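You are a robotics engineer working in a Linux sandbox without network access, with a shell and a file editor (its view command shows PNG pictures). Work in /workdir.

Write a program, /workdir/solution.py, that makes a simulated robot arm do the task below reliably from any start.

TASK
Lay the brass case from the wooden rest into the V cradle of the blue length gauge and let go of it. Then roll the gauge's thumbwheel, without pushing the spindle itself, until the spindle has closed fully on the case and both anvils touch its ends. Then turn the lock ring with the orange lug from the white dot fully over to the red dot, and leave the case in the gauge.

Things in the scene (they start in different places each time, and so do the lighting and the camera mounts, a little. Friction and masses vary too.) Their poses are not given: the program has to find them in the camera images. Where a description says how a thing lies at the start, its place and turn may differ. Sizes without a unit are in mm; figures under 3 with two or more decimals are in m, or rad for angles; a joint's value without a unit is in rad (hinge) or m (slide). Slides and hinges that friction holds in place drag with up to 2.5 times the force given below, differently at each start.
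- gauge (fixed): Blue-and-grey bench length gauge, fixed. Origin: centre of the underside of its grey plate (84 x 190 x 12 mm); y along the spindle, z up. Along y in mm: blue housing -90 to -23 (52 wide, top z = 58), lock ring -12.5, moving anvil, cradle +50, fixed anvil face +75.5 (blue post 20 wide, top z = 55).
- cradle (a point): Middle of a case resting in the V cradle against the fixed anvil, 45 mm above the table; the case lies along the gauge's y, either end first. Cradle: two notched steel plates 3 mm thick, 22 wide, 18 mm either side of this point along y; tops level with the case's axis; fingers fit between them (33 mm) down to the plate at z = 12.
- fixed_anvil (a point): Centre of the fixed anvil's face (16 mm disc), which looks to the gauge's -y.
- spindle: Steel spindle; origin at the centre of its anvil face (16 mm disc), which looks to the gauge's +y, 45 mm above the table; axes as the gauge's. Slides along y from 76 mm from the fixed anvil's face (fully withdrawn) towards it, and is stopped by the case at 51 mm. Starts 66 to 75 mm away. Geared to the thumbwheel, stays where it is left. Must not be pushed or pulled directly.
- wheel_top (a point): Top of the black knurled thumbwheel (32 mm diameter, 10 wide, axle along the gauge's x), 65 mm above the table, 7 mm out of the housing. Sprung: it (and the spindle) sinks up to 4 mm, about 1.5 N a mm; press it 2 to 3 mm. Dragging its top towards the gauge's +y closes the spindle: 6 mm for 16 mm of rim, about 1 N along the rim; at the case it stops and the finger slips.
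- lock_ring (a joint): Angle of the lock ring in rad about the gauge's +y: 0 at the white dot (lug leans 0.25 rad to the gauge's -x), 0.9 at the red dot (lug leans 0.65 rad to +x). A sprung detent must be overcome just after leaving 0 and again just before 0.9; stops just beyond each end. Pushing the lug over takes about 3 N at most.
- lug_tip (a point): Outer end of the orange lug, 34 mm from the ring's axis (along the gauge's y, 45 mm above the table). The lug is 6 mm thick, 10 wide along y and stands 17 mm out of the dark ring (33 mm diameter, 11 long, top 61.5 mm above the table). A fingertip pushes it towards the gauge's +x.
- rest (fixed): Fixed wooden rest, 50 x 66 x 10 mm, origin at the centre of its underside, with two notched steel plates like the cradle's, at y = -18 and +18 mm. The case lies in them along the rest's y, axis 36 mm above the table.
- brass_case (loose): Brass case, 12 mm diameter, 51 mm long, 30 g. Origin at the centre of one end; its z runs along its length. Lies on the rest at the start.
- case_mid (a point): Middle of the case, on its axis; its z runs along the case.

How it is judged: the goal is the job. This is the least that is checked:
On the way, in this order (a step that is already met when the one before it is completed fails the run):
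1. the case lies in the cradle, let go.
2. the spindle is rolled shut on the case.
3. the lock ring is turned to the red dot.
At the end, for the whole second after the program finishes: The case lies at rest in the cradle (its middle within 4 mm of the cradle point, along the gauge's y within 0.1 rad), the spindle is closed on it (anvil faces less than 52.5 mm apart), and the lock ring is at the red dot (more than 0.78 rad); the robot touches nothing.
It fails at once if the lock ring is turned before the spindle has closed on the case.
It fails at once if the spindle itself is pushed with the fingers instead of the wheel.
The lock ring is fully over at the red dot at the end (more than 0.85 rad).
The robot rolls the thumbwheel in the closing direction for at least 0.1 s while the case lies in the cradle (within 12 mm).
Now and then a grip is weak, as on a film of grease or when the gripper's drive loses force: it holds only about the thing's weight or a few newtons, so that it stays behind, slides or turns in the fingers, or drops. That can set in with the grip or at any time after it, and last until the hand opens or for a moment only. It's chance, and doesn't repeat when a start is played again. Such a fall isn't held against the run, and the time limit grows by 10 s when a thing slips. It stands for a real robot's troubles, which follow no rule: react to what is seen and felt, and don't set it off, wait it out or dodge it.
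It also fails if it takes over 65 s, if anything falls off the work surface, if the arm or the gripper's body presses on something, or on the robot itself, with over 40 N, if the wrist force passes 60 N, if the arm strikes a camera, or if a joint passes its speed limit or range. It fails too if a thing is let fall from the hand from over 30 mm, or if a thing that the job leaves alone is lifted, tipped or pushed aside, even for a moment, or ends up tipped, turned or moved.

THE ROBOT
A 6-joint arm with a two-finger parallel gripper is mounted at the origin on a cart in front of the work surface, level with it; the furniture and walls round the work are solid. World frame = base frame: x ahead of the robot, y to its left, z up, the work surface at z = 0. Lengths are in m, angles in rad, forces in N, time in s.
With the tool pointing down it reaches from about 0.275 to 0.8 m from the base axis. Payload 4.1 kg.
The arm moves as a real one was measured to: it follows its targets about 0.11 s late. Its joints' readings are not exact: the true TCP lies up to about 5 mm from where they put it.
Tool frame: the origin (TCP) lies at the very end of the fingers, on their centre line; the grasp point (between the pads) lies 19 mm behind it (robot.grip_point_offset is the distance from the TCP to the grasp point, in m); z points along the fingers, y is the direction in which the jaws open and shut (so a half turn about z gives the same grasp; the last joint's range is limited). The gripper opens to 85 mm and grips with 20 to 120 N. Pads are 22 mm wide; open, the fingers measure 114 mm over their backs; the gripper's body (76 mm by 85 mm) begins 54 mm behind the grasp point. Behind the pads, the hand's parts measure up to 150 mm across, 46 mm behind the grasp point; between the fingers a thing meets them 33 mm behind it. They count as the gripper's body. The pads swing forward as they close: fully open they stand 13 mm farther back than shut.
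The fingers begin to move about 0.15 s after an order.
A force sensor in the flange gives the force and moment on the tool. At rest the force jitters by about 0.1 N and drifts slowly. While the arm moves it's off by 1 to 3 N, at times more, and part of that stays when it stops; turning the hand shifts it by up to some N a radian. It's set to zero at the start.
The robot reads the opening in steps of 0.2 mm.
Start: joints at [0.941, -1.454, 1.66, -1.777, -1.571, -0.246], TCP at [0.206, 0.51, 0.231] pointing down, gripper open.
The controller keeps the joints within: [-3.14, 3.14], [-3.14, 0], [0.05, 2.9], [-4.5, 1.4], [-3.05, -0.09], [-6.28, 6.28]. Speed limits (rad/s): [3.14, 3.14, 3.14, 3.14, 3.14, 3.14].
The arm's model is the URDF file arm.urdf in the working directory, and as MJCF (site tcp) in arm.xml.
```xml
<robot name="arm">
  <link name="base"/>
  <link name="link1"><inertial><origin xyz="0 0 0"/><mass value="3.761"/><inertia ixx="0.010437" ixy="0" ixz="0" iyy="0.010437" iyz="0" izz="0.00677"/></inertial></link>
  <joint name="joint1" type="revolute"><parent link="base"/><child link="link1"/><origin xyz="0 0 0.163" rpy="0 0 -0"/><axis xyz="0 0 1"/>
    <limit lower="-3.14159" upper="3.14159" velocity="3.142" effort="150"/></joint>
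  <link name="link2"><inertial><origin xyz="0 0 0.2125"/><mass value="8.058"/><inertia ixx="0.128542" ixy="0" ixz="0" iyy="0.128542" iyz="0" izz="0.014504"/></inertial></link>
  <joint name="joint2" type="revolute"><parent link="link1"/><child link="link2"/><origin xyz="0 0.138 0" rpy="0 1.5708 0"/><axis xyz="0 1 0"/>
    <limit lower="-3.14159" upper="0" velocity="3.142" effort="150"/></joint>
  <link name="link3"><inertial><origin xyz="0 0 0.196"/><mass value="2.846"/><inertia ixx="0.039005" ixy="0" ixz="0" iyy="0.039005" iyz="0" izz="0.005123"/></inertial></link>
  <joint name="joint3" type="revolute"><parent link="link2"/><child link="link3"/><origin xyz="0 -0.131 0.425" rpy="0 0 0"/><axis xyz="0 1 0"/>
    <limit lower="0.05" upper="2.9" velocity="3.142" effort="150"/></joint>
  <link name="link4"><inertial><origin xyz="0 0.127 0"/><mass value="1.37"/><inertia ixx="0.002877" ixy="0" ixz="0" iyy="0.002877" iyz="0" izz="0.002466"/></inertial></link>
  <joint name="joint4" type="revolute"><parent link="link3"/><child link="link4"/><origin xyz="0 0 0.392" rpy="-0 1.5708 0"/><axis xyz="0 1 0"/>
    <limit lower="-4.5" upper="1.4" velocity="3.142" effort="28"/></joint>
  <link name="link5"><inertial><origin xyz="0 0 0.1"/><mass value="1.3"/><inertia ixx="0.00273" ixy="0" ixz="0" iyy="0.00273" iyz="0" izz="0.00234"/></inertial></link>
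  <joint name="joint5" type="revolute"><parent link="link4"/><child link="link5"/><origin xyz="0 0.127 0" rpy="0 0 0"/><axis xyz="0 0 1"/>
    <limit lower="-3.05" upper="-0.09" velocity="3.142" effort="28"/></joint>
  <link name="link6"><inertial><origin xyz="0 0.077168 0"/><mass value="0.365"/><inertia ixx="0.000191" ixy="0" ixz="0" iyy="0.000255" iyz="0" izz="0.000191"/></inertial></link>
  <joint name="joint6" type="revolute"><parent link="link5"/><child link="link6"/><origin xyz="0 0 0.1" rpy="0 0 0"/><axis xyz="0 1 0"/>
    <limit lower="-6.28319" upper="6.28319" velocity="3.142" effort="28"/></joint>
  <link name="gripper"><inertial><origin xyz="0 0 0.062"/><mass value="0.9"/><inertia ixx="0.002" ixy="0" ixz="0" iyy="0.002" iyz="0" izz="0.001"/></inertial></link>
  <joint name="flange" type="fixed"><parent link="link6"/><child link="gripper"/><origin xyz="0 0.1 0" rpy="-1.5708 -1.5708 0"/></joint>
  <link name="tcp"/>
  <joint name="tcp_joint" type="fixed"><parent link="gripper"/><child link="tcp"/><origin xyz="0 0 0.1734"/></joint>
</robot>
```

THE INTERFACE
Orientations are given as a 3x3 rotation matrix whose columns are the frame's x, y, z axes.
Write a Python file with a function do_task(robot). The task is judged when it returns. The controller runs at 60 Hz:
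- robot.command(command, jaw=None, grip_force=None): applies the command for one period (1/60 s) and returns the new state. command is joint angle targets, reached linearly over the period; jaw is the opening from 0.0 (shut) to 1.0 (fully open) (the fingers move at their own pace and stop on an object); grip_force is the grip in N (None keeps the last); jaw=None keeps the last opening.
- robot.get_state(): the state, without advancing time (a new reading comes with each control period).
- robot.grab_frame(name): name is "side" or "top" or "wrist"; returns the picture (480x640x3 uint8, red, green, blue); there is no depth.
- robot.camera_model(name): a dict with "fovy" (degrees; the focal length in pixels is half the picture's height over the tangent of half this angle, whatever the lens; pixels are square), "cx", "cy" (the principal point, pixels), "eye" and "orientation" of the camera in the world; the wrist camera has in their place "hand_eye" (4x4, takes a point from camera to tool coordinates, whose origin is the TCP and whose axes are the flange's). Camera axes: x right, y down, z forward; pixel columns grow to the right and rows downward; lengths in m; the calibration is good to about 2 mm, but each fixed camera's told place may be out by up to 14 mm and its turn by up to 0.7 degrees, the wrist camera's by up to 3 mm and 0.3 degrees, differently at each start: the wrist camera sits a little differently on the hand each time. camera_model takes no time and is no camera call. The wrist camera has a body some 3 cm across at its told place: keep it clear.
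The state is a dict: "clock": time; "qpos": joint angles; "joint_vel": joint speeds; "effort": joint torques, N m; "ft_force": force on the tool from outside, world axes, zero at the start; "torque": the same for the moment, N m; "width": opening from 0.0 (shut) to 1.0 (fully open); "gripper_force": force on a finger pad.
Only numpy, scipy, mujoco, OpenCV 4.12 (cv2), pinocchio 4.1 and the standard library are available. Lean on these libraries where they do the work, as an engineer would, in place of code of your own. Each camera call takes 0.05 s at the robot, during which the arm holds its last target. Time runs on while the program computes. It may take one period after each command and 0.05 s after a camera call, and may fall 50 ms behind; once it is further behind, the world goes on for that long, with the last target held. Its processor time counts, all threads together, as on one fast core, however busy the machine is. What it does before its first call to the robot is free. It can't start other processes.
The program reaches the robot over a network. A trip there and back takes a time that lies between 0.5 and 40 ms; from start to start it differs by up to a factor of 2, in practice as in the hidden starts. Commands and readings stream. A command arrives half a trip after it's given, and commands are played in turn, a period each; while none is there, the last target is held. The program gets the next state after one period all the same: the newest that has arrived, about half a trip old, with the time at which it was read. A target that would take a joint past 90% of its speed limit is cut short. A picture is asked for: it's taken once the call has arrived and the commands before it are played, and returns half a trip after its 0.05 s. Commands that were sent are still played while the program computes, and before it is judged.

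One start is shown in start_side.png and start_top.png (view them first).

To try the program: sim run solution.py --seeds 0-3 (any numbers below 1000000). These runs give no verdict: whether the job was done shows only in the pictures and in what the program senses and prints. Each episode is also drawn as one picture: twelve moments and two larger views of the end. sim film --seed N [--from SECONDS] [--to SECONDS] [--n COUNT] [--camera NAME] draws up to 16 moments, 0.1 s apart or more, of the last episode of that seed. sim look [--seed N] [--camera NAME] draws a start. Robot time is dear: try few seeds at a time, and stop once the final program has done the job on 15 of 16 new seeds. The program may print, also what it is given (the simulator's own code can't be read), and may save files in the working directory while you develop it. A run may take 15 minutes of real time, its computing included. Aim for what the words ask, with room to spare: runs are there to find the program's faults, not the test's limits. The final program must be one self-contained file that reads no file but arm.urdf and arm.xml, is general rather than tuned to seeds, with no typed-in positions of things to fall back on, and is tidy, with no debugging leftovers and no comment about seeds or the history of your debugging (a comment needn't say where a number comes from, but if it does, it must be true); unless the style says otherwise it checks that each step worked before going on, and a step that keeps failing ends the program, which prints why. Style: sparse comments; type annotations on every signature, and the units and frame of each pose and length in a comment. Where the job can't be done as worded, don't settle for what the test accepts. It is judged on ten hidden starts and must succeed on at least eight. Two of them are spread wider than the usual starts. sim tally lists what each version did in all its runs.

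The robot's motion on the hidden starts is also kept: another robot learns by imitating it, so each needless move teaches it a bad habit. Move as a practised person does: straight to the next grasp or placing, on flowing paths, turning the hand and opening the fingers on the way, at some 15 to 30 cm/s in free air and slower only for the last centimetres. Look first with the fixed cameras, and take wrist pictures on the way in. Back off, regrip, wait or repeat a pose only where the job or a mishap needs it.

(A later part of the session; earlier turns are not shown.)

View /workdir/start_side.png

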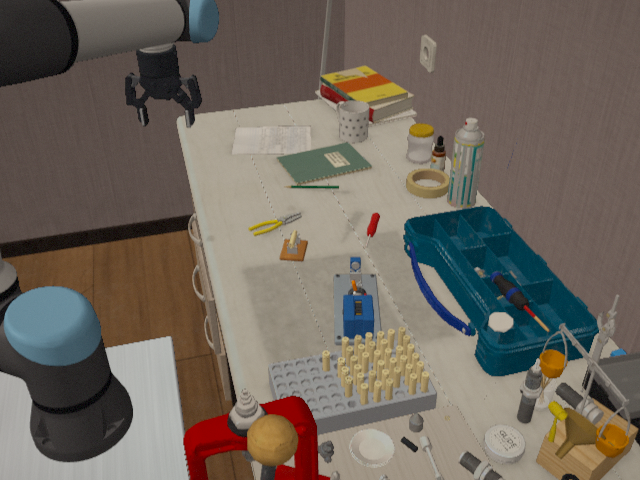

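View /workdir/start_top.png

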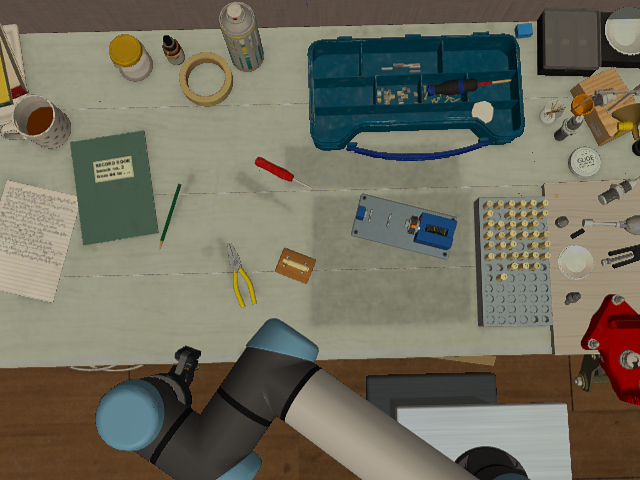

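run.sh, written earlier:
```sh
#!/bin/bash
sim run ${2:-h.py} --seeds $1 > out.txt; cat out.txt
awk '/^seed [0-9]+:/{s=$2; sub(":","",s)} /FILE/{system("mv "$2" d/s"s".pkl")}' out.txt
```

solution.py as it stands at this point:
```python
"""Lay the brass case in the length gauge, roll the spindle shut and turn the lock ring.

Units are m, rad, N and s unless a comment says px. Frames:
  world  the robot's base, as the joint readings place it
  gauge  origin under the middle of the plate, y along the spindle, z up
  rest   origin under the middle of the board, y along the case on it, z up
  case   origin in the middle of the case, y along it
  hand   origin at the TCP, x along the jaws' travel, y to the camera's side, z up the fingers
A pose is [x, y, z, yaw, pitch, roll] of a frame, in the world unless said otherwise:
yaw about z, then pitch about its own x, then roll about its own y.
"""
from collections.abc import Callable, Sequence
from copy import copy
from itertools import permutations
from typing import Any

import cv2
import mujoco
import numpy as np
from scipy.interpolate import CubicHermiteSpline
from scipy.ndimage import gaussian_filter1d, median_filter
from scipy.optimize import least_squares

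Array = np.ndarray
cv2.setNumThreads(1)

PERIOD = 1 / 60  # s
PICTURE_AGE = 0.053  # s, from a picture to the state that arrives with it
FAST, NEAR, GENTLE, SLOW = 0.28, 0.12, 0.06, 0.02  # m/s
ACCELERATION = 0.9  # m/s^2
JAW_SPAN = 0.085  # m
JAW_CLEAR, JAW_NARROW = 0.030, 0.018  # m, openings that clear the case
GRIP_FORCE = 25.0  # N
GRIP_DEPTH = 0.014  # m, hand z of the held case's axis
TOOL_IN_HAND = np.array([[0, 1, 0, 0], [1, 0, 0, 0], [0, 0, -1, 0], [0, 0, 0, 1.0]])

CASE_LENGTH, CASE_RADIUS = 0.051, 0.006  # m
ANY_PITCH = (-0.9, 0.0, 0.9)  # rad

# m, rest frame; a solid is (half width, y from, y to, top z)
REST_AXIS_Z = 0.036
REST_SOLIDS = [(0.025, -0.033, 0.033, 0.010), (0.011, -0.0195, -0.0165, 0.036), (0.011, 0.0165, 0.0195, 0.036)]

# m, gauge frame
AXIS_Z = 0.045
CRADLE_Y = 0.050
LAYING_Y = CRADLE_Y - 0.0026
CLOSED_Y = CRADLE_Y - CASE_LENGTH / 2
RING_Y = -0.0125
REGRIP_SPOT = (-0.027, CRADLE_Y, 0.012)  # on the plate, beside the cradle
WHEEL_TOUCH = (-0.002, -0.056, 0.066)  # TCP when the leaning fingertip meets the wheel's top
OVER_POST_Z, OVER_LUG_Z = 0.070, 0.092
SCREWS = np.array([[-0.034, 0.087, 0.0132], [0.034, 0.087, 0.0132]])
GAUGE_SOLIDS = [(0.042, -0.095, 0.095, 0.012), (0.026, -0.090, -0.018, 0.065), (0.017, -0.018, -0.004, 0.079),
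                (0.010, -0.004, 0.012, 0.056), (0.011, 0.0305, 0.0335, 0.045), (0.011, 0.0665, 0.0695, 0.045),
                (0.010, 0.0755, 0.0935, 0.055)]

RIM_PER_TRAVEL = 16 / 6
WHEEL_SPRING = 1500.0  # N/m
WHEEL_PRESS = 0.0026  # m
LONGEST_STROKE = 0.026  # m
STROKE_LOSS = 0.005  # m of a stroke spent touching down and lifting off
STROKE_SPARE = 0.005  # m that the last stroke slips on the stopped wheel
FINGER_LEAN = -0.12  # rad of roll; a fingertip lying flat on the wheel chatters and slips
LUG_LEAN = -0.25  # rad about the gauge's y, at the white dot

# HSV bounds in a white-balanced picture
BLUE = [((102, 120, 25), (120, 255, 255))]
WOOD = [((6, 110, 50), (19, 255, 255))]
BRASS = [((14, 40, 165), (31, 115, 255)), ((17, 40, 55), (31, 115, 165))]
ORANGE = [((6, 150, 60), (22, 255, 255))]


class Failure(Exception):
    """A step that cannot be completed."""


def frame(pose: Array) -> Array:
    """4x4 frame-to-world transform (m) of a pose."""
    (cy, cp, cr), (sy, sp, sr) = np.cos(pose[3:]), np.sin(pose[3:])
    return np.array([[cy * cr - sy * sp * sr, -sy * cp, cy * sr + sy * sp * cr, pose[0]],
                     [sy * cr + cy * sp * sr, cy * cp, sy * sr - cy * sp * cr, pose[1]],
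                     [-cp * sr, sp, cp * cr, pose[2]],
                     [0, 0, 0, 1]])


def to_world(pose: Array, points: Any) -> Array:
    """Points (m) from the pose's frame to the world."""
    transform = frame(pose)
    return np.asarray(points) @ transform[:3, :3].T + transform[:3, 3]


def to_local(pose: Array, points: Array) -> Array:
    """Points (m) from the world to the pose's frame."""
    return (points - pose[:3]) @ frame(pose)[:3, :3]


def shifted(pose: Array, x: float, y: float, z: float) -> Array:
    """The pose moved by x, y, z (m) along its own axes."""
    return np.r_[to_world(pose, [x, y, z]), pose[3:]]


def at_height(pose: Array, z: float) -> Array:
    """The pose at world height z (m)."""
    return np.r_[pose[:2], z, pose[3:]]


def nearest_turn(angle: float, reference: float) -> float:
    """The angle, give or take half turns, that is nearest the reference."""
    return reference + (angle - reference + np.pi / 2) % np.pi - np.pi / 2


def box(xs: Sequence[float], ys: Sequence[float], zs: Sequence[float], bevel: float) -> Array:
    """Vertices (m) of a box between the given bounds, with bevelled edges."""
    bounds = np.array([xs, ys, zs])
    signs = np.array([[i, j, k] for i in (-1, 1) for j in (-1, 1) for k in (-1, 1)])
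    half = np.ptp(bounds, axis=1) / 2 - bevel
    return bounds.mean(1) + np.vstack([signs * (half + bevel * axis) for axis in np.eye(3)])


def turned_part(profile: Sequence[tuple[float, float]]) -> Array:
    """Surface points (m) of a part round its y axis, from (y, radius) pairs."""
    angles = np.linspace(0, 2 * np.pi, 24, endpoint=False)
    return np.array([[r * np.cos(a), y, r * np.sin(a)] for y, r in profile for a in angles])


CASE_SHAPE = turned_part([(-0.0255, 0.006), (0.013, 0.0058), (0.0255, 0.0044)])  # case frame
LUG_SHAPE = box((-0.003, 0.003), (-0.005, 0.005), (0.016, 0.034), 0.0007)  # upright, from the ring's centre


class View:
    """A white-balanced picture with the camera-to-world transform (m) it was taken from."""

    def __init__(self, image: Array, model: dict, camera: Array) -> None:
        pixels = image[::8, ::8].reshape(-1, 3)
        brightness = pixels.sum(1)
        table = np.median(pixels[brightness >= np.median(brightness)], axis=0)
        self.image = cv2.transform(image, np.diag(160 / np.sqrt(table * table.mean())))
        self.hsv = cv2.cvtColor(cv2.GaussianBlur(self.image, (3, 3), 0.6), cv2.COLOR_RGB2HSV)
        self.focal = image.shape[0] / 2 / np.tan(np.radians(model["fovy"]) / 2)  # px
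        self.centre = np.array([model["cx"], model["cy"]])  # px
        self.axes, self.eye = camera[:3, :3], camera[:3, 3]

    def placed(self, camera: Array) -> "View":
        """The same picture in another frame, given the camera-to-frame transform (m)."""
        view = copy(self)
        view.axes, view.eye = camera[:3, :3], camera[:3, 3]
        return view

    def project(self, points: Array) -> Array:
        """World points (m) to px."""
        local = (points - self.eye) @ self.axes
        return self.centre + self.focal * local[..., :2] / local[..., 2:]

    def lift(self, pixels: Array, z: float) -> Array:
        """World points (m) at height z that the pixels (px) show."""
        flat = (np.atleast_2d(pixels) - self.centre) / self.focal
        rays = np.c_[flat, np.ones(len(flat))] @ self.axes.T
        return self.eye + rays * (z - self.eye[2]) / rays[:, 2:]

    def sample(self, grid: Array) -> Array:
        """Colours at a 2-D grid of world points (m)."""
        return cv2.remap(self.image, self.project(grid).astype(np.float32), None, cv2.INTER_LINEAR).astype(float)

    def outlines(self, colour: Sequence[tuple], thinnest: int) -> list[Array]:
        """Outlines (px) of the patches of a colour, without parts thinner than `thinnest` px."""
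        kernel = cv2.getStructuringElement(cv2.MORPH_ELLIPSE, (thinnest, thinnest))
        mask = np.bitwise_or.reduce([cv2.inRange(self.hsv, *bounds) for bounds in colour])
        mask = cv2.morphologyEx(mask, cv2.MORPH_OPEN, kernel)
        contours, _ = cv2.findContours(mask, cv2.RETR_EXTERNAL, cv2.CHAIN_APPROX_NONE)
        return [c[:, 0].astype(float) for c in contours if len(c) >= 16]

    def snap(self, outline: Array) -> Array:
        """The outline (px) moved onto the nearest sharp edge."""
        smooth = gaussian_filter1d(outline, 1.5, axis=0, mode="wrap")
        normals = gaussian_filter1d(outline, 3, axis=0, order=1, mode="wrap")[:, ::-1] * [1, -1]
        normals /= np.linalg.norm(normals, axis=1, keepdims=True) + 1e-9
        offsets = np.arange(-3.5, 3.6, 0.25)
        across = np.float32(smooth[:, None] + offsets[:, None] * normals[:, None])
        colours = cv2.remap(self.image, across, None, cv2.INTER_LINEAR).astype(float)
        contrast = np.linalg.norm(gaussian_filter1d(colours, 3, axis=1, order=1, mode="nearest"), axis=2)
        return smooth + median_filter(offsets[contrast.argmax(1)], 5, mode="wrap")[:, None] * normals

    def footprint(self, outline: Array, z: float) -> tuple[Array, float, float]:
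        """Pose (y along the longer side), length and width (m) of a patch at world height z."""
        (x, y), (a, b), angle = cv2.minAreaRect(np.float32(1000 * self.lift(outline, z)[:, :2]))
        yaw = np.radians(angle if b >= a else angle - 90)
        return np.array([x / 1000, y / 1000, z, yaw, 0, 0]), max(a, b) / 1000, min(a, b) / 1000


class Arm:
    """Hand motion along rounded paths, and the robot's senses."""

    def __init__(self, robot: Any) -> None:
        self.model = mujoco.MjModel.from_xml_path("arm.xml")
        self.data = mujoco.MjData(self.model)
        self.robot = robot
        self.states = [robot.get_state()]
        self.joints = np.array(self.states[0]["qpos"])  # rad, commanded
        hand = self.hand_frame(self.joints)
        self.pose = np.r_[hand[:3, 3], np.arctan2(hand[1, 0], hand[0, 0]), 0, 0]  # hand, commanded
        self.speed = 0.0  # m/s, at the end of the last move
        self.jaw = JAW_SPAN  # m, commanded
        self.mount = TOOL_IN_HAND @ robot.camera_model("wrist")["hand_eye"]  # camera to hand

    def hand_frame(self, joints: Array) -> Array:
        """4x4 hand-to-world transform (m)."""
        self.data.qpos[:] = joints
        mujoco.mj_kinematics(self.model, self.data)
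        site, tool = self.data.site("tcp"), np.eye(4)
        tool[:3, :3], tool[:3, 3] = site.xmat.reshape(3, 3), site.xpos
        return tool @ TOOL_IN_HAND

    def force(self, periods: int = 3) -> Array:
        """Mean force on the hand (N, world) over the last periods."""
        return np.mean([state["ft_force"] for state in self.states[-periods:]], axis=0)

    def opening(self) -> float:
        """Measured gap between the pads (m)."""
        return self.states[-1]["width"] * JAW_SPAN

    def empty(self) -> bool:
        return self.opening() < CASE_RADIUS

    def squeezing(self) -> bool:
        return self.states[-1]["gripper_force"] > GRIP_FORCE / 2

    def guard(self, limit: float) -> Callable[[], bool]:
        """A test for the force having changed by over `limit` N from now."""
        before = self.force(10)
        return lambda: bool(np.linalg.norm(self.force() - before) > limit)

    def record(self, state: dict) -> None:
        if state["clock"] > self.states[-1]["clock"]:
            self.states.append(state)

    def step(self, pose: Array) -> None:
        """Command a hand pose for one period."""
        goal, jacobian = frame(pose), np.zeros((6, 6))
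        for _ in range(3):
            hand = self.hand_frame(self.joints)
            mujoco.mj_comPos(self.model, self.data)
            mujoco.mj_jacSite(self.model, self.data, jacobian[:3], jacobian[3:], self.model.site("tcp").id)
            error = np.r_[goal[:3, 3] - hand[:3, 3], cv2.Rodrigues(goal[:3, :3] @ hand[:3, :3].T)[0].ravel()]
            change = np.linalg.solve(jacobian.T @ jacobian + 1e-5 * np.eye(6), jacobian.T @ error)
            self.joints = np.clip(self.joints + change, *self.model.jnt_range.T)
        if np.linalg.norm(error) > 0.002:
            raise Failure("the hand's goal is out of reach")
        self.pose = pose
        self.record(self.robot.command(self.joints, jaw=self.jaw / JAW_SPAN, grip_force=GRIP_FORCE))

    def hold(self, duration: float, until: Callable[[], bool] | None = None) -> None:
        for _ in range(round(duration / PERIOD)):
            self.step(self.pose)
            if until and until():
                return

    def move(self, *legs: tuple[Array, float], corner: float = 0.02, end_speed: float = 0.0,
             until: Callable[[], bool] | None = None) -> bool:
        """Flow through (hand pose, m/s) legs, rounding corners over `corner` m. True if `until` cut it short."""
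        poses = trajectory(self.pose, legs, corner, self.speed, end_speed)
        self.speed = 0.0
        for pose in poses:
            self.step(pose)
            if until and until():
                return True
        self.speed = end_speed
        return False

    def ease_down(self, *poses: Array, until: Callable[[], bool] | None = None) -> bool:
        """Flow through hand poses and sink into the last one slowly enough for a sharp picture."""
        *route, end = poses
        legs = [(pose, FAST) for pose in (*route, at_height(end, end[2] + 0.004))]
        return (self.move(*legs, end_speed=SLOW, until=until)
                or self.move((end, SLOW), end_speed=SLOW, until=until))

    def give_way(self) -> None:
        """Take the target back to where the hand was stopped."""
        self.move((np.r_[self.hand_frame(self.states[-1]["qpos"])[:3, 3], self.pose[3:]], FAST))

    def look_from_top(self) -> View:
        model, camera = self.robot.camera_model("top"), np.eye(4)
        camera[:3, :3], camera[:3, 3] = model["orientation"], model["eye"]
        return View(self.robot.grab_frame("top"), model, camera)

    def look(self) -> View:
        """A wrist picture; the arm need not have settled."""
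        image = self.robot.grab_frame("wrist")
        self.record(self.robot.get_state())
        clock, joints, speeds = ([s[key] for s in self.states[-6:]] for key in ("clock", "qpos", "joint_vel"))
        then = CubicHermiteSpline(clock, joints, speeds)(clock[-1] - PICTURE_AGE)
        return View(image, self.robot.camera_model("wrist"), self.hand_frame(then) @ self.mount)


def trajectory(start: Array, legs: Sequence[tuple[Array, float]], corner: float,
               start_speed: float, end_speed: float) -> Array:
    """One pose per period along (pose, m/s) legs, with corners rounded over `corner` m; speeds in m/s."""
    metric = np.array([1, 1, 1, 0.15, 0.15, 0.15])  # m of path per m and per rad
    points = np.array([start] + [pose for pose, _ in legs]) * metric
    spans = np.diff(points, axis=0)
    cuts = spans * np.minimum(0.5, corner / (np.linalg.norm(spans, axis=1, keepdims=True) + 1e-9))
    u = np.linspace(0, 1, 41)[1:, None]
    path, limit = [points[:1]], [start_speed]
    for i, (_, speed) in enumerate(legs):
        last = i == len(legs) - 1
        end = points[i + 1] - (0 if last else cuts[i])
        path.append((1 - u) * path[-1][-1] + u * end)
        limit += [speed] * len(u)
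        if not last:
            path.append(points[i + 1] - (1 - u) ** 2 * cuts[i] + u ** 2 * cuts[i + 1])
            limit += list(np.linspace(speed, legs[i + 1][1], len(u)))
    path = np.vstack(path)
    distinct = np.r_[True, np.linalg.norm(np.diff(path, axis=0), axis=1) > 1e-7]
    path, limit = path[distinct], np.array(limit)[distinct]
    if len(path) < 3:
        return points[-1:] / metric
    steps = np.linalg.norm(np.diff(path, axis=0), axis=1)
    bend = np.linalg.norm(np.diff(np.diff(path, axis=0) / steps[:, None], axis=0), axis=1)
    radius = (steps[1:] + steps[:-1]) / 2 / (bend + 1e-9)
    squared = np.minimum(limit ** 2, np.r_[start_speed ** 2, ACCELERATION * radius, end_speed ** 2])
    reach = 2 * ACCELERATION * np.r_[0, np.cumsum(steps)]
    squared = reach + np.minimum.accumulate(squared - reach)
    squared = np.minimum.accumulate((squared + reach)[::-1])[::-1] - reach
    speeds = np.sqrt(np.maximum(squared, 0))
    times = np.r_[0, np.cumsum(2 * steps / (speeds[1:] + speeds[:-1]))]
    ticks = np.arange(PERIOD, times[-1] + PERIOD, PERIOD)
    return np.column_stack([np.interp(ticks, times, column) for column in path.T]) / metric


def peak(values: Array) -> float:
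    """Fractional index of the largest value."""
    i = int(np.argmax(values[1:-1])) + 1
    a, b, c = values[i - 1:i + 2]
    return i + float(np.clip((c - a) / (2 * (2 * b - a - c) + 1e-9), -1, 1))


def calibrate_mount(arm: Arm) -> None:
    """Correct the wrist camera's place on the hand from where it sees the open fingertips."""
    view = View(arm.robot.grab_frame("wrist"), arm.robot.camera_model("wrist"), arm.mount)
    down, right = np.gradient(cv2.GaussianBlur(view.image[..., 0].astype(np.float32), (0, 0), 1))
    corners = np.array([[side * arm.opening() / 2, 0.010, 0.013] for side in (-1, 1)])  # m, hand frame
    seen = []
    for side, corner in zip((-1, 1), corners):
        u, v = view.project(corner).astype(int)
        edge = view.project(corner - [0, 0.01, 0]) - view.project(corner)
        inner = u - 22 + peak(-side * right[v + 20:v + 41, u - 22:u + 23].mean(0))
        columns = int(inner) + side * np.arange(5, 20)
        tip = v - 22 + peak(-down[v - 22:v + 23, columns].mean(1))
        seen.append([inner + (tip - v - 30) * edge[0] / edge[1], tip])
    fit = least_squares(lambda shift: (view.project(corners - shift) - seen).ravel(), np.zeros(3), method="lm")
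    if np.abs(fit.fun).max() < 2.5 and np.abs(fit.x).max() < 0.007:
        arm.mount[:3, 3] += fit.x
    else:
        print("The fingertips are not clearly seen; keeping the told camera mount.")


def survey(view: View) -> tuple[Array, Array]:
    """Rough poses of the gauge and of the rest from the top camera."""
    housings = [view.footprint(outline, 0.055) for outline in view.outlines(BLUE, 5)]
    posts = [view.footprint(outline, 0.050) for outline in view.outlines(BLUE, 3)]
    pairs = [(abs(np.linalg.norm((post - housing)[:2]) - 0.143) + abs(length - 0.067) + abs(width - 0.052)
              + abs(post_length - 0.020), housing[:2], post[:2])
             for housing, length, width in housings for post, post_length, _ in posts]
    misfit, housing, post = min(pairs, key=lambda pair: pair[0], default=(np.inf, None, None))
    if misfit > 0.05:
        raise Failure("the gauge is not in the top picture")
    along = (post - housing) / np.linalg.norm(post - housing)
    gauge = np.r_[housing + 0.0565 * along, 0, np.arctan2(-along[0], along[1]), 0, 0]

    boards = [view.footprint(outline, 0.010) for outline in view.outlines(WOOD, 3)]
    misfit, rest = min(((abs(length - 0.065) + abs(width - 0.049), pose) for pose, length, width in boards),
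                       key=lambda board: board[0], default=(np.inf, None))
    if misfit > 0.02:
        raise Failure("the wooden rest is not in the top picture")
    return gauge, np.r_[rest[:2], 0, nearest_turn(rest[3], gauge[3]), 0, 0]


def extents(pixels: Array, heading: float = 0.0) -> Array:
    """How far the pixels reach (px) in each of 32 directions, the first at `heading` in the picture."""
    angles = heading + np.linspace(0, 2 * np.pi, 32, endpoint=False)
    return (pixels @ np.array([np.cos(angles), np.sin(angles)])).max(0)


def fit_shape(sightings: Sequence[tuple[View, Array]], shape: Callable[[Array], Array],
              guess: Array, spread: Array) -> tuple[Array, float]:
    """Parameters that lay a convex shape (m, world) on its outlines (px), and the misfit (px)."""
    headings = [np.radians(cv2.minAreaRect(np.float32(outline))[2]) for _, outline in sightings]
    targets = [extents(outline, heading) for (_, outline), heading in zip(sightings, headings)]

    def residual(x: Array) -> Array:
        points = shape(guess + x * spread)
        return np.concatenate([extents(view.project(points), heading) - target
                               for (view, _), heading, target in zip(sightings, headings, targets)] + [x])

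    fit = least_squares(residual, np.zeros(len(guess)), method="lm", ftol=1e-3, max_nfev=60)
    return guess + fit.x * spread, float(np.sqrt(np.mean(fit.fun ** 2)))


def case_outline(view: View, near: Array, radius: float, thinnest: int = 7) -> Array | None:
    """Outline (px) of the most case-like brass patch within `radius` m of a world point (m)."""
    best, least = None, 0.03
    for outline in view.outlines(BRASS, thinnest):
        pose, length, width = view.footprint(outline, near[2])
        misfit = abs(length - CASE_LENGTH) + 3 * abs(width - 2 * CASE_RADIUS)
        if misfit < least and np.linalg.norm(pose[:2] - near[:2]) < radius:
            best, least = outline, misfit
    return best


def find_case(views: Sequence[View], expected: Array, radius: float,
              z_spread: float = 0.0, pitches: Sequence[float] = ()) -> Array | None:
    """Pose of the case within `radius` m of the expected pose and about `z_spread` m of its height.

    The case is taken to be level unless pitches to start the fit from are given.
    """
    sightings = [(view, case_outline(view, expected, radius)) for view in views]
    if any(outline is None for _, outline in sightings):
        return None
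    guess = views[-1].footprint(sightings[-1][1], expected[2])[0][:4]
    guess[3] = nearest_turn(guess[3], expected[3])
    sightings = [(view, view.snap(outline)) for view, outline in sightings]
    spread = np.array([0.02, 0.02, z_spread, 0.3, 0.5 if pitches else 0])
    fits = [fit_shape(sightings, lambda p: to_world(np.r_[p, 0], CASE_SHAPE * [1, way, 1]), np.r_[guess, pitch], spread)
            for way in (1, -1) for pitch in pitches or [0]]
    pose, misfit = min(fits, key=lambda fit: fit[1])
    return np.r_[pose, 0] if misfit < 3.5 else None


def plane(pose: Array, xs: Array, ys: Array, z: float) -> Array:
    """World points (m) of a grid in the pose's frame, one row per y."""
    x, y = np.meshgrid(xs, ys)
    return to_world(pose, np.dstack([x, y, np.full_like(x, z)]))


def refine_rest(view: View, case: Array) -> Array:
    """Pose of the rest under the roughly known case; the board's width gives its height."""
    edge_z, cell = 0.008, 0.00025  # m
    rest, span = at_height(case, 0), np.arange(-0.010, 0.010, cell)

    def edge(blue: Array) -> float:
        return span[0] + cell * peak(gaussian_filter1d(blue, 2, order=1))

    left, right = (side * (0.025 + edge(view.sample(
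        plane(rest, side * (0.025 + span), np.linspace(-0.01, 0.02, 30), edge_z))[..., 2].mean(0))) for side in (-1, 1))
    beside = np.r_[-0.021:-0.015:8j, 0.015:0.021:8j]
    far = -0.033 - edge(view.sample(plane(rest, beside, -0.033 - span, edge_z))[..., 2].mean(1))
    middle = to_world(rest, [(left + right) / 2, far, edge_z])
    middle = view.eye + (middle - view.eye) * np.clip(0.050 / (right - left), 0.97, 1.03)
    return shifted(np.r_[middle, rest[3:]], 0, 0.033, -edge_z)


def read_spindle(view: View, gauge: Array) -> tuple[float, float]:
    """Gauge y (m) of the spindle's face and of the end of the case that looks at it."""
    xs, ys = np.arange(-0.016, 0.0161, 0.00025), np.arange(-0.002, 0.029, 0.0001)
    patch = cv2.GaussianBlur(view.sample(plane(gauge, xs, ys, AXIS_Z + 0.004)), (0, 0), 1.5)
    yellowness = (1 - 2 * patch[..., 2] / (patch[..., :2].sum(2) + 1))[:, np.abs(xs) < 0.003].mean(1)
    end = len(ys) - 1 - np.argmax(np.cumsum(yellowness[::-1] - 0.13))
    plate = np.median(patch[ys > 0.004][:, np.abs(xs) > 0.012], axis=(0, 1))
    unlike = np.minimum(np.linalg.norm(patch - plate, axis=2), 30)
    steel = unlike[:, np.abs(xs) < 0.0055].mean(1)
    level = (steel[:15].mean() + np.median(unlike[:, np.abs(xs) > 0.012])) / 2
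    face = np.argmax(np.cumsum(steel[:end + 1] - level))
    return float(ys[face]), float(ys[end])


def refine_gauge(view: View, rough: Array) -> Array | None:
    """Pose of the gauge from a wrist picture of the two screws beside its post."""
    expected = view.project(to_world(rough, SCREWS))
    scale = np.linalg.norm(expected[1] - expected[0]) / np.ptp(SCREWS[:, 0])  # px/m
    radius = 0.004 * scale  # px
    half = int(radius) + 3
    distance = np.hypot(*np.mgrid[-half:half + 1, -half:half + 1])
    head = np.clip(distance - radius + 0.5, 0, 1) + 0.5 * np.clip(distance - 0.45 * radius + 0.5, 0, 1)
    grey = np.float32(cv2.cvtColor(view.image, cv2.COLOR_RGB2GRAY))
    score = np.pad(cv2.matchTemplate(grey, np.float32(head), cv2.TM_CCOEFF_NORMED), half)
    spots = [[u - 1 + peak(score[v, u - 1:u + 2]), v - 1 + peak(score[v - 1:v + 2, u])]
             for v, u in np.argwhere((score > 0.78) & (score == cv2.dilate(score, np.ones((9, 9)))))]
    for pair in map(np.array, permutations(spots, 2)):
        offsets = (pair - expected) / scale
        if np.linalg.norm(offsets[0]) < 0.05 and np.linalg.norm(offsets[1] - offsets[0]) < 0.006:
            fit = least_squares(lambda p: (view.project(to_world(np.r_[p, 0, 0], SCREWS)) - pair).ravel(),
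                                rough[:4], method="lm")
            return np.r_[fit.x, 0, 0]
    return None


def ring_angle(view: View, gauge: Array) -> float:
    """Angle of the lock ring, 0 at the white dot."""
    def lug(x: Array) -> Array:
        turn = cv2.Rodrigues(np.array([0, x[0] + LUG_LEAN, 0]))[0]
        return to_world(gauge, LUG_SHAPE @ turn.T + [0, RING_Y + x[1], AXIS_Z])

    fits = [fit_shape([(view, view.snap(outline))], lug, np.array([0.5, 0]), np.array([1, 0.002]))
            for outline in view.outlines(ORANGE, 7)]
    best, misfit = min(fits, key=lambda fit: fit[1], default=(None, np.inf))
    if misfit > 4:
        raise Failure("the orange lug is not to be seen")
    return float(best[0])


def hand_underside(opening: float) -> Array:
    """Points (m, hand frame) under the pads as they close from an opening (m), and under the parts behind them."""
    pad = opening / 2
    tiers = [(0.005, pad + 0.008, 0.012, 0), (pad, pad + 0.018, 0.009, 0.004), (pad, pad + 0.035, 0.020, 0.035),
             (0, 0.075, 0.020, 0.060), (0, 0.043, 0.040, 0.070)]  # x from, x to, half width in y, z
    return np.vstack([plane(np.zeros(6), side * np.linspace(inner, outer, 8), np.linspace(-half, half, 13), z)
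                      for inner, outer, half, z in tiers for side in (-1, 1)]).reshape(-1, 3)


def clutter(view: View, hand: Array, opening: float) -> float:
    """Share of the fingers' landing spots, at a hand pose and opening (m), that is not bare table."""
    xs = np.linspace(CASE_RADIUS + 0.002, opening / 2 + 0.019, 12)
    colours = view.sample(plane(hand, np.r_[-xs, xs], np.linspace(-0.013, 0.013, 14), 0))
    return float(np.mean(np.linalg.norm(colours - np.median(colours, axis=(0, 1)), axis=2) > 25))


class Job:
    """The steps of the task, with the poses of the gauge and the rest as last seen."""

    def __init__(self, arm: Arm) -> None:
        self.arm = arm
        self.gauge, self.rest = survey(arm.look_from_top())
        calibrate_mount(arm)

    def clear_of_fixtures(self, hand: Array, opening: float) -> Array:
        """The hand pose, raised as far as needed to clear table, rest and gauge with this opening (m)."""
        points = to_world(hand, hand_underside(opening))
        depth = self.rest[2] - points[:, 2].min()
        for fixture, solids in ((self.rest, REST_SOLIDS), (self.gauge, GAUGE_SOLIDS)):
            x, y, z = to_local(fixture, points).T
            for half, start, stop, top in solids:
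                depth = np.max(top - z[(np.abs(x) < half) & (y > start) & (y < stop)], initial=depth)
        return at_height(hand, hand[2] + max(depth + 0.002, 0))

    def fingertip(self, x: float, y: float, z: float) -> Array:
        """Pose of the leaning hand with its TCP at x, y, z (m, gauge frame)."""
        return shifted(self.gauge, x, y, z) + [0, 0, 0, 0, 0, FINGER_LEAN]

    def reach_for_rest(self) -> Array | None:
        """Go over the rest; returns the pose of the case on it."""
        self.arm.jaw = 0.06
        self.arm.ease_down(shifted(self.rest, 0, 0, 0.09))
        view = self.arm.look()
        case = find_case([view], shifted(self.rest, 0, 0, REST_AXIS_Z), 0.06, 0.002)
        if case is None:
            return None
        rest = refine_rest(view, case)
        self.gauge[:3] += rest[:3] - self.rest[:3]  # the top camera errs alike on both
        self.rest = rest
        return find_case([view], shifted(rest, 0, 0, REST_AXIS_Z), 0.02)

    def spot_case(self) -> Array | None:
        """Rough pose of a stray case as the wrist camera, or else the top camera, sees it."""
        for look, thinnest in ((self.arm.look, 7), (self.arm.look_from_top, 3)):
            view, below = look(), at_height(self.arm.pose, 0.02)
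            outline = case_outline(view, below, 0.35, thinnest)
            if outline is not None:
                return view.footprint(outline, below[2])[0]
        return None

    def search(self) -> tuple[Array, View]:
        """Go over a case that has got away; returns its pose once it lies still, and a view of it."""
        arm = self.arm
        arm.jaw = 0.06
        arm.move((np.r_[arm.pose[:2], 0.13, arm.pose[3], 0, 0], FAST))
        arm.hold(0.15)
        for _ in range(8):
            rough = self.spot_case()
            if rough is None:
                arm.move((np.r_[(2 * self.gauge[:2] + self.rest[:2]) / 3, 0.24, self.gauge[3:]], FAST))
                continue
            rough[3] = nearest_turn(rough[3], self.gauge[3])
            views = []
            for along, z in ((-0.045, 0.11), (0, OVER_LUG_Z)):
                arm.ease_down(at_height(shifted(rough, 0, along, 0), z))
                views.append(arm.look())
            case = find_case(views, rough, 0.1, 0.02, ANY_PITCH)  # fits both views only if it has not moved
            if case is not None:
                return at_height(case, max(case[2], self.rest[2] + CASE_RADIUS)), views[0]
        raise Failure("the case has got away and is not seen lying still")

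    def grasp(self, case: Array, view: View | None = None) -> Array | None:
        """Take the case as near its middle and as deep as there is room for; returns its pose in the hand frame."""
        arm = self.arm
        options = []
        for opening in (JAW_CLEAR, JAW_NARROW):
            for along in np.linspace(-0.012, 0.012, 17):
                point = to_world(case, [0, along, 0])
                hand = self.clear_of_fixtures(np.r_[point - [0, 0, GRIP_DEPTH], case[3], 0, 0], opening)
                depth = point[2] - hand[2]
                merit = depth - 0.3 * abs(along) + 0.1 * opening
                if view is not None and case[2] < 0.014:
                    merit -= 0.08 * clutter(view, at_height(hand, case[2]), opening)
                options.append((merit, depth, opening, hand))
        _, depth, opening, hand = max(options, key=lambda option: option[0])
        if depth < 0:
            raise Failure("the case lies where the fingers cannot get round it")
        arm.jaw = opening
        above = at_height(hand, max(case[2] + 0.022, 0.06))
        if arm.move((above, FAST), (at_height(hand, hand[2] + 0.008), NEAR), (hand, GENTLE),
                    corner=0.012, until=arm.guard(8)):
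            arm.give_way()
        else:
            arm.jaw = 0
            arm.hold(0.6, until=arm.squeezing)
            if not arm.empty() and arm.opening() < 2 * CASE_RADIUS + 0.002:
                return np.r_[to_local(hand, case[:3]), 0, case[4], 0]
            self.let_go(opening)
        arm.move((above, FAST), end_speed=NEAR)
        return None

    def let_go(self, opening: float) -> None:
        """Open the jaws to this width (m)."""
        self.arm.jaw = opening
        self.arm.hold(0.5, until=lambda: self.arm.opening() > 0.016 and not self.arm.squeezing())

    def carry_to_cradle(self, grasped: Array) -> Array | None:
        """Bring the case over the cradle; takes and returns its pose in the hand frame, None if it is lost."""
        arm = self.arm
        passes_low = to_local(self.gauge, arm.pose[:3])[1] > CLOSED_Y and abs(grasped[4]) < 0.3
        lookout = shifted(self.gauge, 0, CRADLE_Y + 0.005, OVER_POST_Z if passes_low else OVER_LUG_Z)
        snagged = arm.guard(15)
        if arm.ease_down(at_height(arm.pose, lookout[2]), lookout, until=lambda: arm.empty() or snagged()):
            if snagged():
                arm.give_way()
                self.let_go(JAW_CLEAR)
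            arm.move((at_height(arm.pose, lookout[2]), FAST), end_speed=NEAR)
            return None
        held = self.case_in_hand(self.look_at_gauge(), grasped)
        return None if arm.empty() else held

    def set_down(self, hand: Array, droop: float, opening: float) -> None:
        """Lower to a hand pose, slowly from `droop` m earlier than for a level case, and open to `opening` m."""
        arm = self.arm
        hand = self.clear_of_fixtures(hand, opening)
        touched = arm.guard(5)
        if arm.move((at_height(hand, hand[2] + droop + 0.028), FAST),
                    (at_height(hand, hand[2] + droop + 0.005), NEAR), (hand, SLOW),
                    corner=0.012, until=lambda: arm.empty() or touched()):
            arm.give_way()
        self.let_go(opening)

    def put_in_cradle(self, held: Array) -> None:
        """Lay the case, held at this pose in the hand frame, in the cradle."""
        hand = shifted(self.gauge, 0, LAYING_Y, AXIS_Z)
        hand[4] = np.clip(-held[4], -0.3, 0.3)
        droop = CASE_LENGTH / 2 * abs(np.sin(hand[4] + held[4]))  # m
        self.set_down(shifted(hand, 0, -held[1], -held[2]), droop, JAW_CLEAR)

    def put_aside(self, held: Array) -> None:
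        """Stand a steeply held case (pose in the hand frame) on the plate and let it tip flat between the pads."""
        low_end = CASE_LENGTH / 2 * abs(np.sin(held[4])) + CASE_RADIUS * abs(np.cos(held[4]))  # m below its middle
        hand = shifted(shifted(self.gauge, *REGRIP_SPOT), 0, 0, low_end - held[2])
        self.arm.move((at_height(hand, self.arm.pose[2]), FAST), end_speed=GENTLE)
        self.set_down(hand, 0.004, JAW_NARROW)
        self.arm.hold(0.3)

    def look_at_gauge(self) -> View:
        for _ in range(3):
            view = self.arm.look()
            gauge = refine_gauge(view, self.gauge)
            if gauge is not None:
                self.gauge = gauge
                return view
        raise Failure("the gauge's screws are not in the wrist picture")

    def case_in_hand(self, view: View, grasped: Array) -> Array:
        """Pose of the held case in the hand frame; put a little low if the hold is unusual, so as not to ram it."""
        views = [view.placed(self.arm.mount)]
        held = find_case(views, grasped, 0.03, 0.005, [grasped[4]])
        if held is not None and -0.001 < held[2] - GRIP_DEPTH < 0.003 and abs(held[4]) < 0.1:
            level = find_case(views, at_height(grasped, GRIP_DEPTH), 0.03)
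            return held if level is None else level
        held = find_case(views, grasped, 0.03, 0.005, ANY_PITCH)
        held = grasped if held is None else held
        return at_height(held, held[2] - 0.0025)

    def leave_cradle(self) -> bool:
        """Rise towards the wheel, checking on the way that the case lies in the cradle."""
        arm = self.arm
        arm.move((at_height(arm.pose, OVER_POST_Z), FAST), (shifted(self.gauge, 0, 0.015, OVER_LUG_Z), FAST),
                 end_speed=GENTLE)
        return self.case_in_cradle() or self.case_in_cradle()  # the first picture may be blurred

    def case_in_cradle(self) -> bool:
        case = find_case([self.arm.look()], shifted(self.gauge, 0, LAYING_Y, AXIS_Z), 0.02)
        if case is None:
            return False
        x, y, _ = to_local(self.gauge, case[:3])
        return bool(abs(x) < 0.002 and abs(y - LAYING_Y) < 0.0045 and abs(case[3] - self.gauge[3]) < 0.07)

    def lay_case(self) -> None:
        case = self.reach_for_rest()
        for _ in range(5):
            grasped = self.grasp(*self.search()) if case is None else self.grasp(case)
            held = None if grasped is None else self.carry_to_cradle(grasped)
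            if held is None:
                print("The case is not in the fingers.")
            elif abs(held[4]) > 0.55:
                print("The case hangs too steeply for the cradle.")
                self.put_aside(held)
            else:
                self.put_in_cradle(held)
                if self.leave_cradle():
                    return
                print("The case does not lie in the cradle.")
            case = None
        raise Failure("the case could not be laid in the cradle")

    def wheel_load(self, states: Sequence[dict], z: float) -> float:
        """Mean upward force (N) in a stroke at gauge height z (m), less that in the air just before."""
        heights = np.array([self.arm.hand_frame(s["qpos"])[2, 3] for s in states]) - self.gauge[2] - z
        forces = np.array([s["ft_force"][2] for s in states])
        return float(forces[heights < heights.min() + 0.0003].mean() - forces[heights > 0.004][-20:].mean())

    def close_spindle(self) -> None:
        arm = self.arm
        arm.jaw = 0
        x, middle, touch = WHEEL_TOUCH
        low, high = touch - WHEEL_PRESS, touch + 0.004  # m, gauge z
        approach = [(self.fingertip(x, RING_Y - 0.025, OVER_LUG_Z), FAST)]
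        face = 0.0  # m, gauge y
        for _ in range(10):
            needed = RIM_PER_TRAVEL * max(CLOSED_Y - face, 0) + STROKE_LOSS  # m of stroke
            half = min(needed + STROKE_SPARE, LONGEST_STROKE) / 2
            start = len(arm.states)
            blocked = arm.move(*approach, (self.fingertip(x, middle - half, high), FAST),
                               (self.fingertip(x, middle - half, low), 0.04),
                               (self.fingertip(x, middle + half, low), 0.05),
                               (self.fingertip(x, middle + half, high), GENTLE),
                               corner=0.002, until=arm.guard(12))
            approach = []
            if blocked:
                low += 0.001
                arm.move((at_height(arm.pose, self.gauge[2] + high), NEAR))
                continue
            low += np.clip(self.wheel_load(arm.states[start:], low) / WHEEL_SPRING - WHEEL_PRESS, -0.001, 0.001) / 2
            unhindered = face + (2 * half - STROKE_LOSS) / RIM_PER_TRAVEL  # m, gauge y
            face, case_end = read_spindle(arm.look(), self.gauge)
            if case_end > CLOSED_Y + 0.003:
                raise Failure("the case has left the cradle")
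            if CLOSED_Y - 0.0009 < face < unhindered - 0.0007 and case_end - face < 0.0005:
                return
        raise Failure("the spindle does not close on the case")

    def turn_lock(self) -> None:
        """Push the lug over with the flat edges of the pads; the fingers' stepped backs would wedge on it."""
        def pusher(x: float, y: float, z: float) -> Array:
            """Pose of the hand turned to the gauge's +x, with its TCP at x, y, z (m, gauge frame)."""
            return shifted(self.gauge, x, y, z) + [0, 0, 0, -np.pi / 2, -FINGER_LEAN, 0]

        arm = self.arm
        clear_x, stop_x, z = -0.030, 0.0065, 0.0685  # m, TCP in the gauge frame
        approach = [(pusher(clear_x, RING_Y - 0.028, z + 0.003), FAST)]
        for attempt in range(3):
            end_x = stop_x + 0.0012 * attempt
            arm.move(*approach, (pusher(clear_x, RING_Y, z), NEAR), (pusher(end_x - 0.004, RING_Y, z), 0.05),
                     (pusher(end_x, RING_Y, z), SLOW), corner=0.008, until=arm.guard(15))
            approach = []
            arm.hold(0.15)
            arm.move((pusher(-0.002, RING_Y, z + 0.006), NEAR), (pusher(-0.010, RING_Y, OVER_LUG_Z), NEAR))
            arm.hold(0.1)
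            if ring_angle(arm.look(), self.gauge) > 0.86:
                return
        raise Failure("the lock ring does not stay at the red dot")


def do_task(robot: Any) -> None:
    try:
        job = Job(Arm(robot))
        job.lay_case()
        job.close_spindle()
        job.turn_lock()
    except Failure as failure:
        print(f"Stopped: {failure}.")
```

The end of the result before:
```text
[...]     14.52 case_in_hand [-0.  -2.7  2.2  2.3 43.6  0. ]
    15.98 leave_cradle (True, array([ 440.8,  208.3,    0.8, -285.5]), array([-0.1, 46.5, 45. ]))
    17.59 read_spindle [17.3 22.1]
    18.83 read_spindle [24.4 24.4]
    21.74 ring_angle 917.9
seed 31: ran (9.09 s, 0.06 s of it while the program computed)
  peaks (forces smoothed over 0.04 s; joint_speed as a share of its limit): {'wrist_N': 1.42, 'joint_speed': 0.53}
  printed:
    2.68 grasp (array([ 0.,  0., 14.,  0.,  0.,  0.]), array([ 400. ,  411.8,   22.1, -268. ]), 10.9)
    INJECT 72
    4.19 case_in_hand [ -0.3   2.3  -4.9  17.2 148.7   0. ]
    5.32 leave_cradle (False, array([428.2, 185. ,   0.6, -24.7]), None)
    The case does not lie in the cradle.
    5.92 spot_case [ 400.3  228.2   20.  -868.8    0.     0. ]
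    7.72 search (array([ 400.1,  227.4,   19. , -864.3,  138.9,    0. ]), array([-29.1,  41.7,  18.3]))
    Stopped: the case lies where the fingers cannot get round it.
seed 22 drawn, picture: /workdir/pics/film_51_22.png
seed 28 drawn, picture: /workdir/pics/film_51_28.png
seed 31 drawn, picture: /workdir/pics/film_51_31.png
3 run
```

```bash
cd /workdir; python - <<'E'
s=open('solution.py').read()
def rep(a,b,n=1):
    global s
    assert s.count(a)==n,(a,s.count(a))
    s=s.replace(a,b)
def cut(a,b,new):
    global s
    i=s.index(a); j=s.index(b,i); s=s[:i]+new+s[j:]
rep("from itertools import permutations","from functools import cache\nfrom itertools import permutations, product")
rep("def hand_underside","@cache\ndef hand_underside")
cut("    tiers = [","    return np.vstack([plane",'''    tiers = [(0.005, pad + 0.008, 0.012, 0),  # x from, x to, half width in y, z
             (pad, pad + 0.016, 0.009, 0.004),
             (pad, pad + 0.020, 0.019, 0.037),
             (pad, pad + 0.037, 0.015, 0.044),
             (0, pad + 0.055, 0.020, 0.063),
             (0, 0.043, 0.040, 0.070)]
''')
cut("        for opening in (JAW_CLEAR, JAW_N","        _, depth, opening, hand = max",'''        turns = [0] if view is None else [0, -0.4, 0.4]
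        for opening, along, turn in product((JAW_CLEAR, JAW_NARROW), np.linspace(-0.018, 0.018, 25), turns):
            if turn and opening == JAW_NARROW:
                continue
            point = to_world(case, [0, along, 0])
            hand = self.clear_of_fixtures(np.r_[point - [0, 0, GRIP_DEPTH], case[3] + turn, 0, 0], opening)
            depth = point[2] - hand[2]
            merit = depth - 0.3 * abs(along) - 0.02 * abs(turn) + 0.1 * opening  # m
            if view is not None and case[2] < 0.014:
                merit -= 0.08 * clutter(view, at_height(hand, case[2]), opening)
            if depth > 0.001:
                options.append((merit, opening, hand))
        if not options:
            raise Failure("the case lies where the fingers cannot get round it")
''')
cut("        _, depth, opening, hand = max","        arm.jaw = opening\n        above","        _, opening, hand = max(options, key=lambda option: option[0])\n")
cut("    def put_in_cradle","    def look_at_gauge",'''    def put_in_cradle(self, held: Array) -> bool:
        """Lay the case, held at this pose in the hand frame, in the cradle; false if the hold does not allow it."""
        hand = shifted(self.gauge, 0, LAYING_Y, AXIS_Z)
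        hand[4] = np.clip(-held[4], -0.3, 0.3)
        hand = shifted(hand, 0, -held[1], -held[2])
        slant = abs(hand[4] + held[4])
        fall = self.clear_of_fixtures(hand, JAW_CLEAR)[2] - hand[2]  # m
        if slant > 0.25 or fall > 0.008 or abs(held[1]) > 0.008:
            return False
        self.set_down(hand, CASE_LENGTH / 2 * np.sin(slant), JAW_CLEAR)
        return True

    def put_aside(self, held: Array) -> None:
        """Set the case (pose in the hand frame) on the plate, where it tips flat between the pads."""
        low_end = CASE_LENGTH / 2 * abs(np.sin(held[4])) + CASE_RADIUS * abs(np.cos(held[4]))  # m below its middle
        hand = shifted(shifted(self.gauge, *REGRIP_SPOT), 0, 0, low_end - held[2])
        self.arm.move((at_height(hand, self.arm.pose[2]), FAST), end_speed=GENTLE)
        self.set_down(hand, 0.004, JAW_NARROW)
        self.arm.hold(0.3)

''')
cut("            elif abs(held[4]) > 0.55","            case = None\n",'''            elif not self.put_in_cradle(held):
                print("The case is held askew and needs a new grip.")
                self.put_aside(held)
            elif not self.leave_cradle():
                print("The case does not lie in the cradle.")
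            else:
                return
''')
open('solution.py','w').write(s)
E
(cat h.py inj.txt; echo "WHEN=[60,66,72,48,84,18,40];DUR=10") > h3.py; ./run.sh 31-35 h3.py | grep -v -e FILE -e wheel_load -e reach_for -e drawn
```

```bash
cd /workdir; cat > p2.py <<'E'
import sys; sys.path.insert(0,'/workdir')
from solution import *
import pickle,subprocess,types
P=pickle.load(open('d/p0.pkl','rb')); m=P['top'][0]; w=P['wrist'][0]; T=np.eye(4);T[:3,:3]=m['orientation'];T[:3,3]=m['eye']
def look(s,c): return cv2.imread(subprocess.run(f'sim look --seed {s} --camera {c}',shell=True,capture_output=True,text=True).stdout.split()[-1])[...,::-1].copy()
for s in range(500,530):
    im=look(s,'wrist')
    arm=types.SimpleNamespace(robot=types.SimpleNamespace(grab_frame=lambda n:im,camera_model=lambda n:w),mount=TOOL_IN_HAND@w['hand_eye'],opening=lambda:.085)
    M=arm.mount.copy();calibrate_mount(arm)
    try: g,r=survey(View(look(s,'top'),m,T)); print(s,g[[0,1,3]].round(2),r[[0,1,3]].round(2),((arm.mount-M)[:3,3]*1e3).round(1))
    except Failure as e: print(s,e)
E
python p2.py
```

```text
seed 31: ran (9.09 s, 0.06 s of it while the program computed)
  peaks (forces smoothed over 0.04 s; joint_speed as a share of its limit): {'wrist_N': 1.42, 'joint_speed': 0.53}
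  printed:
    2.68 grasp (array([ 0.,  0., 14.,  0.,  0.,  0.]), array([ 400. ,  411.8,   22.1, -268. ]), 10.9)
    INJECT 72
    4.19 case_in_hand [ -0.3   2.3  -4.9  17.2 148.7   0. ]
    5.32 leave_cradle (False, array([428.2, 185. ,   0.6, -24.7]), None)
    The case does not lie in the cradle.
    5.92 spot_case [ 400.3  228.2   20.  -868.8    0.     0. ]
    7.72 search (array([ 400.1,  227.4,   19. , -864.3,  138.9,    0. ]), array([-29.1,  41.7,  18.3]))
    Stopped: the case lies where the fingers cannot get round it.
seed 32: ran (7.63 s)
  peaks (forces smoothed over 0.04 s; joint_speed as a share of its limit): {'wrist_N': 2.38, 'joint_speed': 0.6}
  printed:
    2.99 grasp (array([ 0.,  0., 14.,  0.,  0.,  0.]), array([506.5, 460.8,  23. , 129.6]), 10.9)
    INJECT 18
    The case is not in the fingers.
    4.42 spot_case [ 508.5  458.3   20.  -990.     0.     0. ]
    6.32 search (array([ 508.6,  457.4,   17. , -988.7,   89. ,    0. ]), array([ -0.2, 251.6,  16. ]))
    Stopped: the case lies where the fingers cannot get round it.
seed 33: ran (8.08 s, 0.06 s of it while the program computed)
  peaks (forces smoothed over 0.04 s; joint_speed as a share of its limit): {'wrist_N': 1.97, 'joint_speed': 0.59}
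  printed:
    2.60 grasp (array([ 0.,  0., 14.,  0.,  0.,  0.]), array([405.8, 454.8,  22.5,  26.5]), 10.9)
    INJECT 40
    The case is not in the fingers.
    4.50 spot_case [ 408.8  416.6   20.  1568.3    0.     0. ]
    6.72 search (array([  413.5,   416.8,     7. , -1534.3,   104.8,     0. ]), array([-22.8, 177.7,   6.5]))
    Stopped: the case lies where the fingers cannot get round it.
seed 34: ran (30.92 s, 0.05 s of it while the program computed)
  peaks (forces smoothed over 0.04 s; joint_speed as a share of its limit): {'wrist_N': 9.9, 'joint_speed': 0.59}
  printed:
    2.85 grasp (array([ 0.,  0., 14.,  0.,  0.,  0.]), array([472.9, 479.5,  23. , 311.7]), 10.9)
    INJECT 48
    The case is not in the fingers.
    4.81 spot_case [  527.1   277.1    20.  -1039.7     0.      0. ]
    6.78 search (array([  539.5,   257.6,     7. , -1021. ,    75.6,     0. ]), array([84. , -4.6,  6. ]))
    8.01 grasp (array([ 0. , 12. ,  4. ,  0. , 75.6,  0. ]), array([  529.3,   251.4,     3. , -1021. ]), 10.7)
    9.75 case_in_hand [ 0.1 12.1  0.8  2.6  0.5  0. ]
    The case is held askew and needs a new grip.
    12.35 spot_case [421.7 312.7  20.   87.1   0.    0. ]
    13.74 search (array([421.6, 312.8,  20.8,  88.8, 171.1,   0. ]), array([-27. ,  62.2,  19.9]))
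    14.78 grasp (array([ -0. ,   8.9,   5.9,   0. , 171.1,   0. ]), array([422.4, 303.9,  14.9,  88.8]), 10.7)
    15.74 case_in_hand [  0.2   8.3  -0.5   6.5 -29.3   0. ]
    The case is held askew and needs a new grip.
    18.23 spot_case [422.1 308.6  20.   86.7   0.    0. ]
    19.65 search (array([422.1, 308.6,  20.2,  88.2, 162.3,   0. ]), array([-27. ,  58. ,  19.3]))
    20.68 grasp (array([  0. ,   4.4,   5.3,   0. , 162.3,   0. ]), array([422.5, 304.1,  14.9,  88.2]), 10.7)
    21.65 case_in_hand [  0.1   4.1  -0.1   8.1 -23.9   0. ]
    23.06 leave_cradle (True, array([454. , 253. ,   0.8,  86.4]), array([-0.2, 48. , 45. ]))
    24.66 read_spindle [17.4 22.8]
    25.88 read_spindle [24.6 24.6]
    26.72 read_spindle [24.7 24.7]
    29.62 ring_angle 916.2
seed 35: ran (23.05 s)
  peaks (forces smoothed over 0.04 s; joint_speed as a share of its limit): {'wrist_N': 4.73, 'joint_speed': 0.57}
  printed:
    2.78 grasp (array([ 0.,  0., 14.,  0.,  0.,  0.]), array([396.6, 355. ,  21.8, 325.5]), 10.9)
    INJECT 60
    4.22 case_in_hand [   2.2  -20.2  -40.1 -185.   280.9    0. ]
    The case is not in the fingers.
    4.94 spot_case [418.1 200.9  20.  -94.2   0.    0. ]
    6.53 search (array([415.9, 203.7,  35.1, -17.5, 835.2,   0. ]), array([-1.8, 54.6, 34.9]))
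    7.54 grasp (array([  0. ,   3. ,  17.3,   0. , 835.2,   0. ]), array([415.9, 200.6,  17.8, -17.5]), 10.9)
    8.65 case_in_hand [  0.    3.   14.8   0.  835.2   0. ]
    The case is held askew and needs a new grip.
    11.23 spot_case [390.7 198.9  20.  268.    0.    0. ]
    12.67 search (array([390.8, 198.4,  18.2, 269.2, 133.8,   0. ]), array([-27.3,  56. ,  17.7]))
    13.70 grasp (array([ -0. ,   3. ,   3.7,   0. , 133.8,   0. ]), array([391.5, 195.5,  14.4, 269.2]), 10.7)
    14.66 case_in_hand [  0.    3.3   0.8   0.5 -10.7   0. ]
    16.07 leave_cradle (True, array([432. , 151.5,   0.4, 266.2]), array([-0.1, 46.5, 45. ]))
    17.68 read_spindle [19.2 22.3]
    18.85 read_spindle [24.5 24.5]
    21.74 ring_angle 924.6
5 run
```

```text
500 [ 0.41  0.15 -0.09] [0.4  0.38 0.2 ] [-1.1 -1.5 -0.6]
501 [ 0.41  0.19 -0.22] [0.4  0.39 0.3 ] [-0.2 -1.  -3.8]
502 [ 0.39  0.16 -0.03] [0.4  0.37 0.34] [ 0.  -1.2 -0.5]
503 [0.41 0.13 0.01] [ 0.43  0.35 -0.11] [-1.5 -0.5 -2.4]
504 [ 0.47  0.17 -0.  ] [0.43 0.38 0.24] [ 2.3  2.7 -1.9]
505 [0.51 0.23 0.17] [ 0.5   0.44 -0.02] [-2.4  0.3 -1.9]
506 [ 0.47  0.22 -0.15] [ 0.48  0.45 -0.27] [ 0.8  0.2 -4. ]
507 [ 0.45  0.2  -0.01] [ 0.42  0.42 -0.26] [-0.6  1.1 -2.7]
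508 [ 0.45  0.19 -0.24] [ 0.41  0.44 -0.09] [-1.6  2.6 -2.1]
509 [0.44 0.28 0.07] [ 0.47  0.46 -0.25] [ 1.9  0.7 -0.9]
510 [ 0.47  0.13 -0.04] [0.41 0.33 0.32] [-1.5 -0.2 -3.1]
511 [0.43 0.23 0.23] [ 0.39  0.46 -0.41] [ 0.5  1.  -2.5]
512 [ 0.44  0.25 -0.17] [ 0.42  0.43 -0.02] [-1.  -1.1 -2.9]
513 [ 0.46  0.18 -0.08] [ 0.43  0.43 -0.02] [ 0.4  0.4 -3.1]
514 [0.36 0.2  0.23] [ 0.31  0.42 -0.19] [-0.1 -1.3 -1.8]
515 [0.5  0.13 0.27] [0.66 0.81 1.58] [-1.1 -2.3 -2.4]
516 [ 0.37  0.27 -0.03] [0.39 0.48 0.18] [ 1.1  1.3 -1.3]
517 [ 0.49  0.17 -0.23] [0.52 0.38 0.27] [ 1.3  1.9 -0.6]
518 [0.46 0.27 0.14] [ 0.45  0.46 -0.02] [ 1.5  2.3 -2.3]
519 [ 0.42  0.22 -0.02] [ 0.4   0.5  -0.35] [-1.7  0.7 -1. ]
520 [ 0.47  0.13 -0.13] [ 0.49  0.35 -0.17] [ 1.4 -1.4 -1.2]
521 [ 0.41  0.22 -0.28] [ 0.38  0.41 -0.16] [ 1.5 -1.6 -2. ]
522 [0.5  0.22 0.06] [ 0.44  0.45 -0.01] [-1.1  1.  -1.2]
523 [0.39 0.16 0.05] [0.43 0.34 0.24] [ 2.  -0.3 -0.9]
524 [ 0.47  0.17 -0.19] [0.51 0.39 0.11] [-1.5  0.1 -2.4]
525 [ 0.43  0.21 -0.24] [0.4  0.48 0.12] [-0.5 -2.4 -0.6]
526 [0.46 0.15 0.21] [0.46 0.4  0.15] [-2.1  1.6 -2.4]
527 [ 0.48  0.24 -0.02] [0.47 0.48 0.23] [-0.  -0.9 -3.5]
528 [0.4  0.2  0.03] [ 0.39  0.39 -0.12] [-2.5 -1.2 -2.6]
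529 [ 0.41  0.19 -0.09] [0.36 0.37 0.12] [-1.7 -0.8 -1.2]
```

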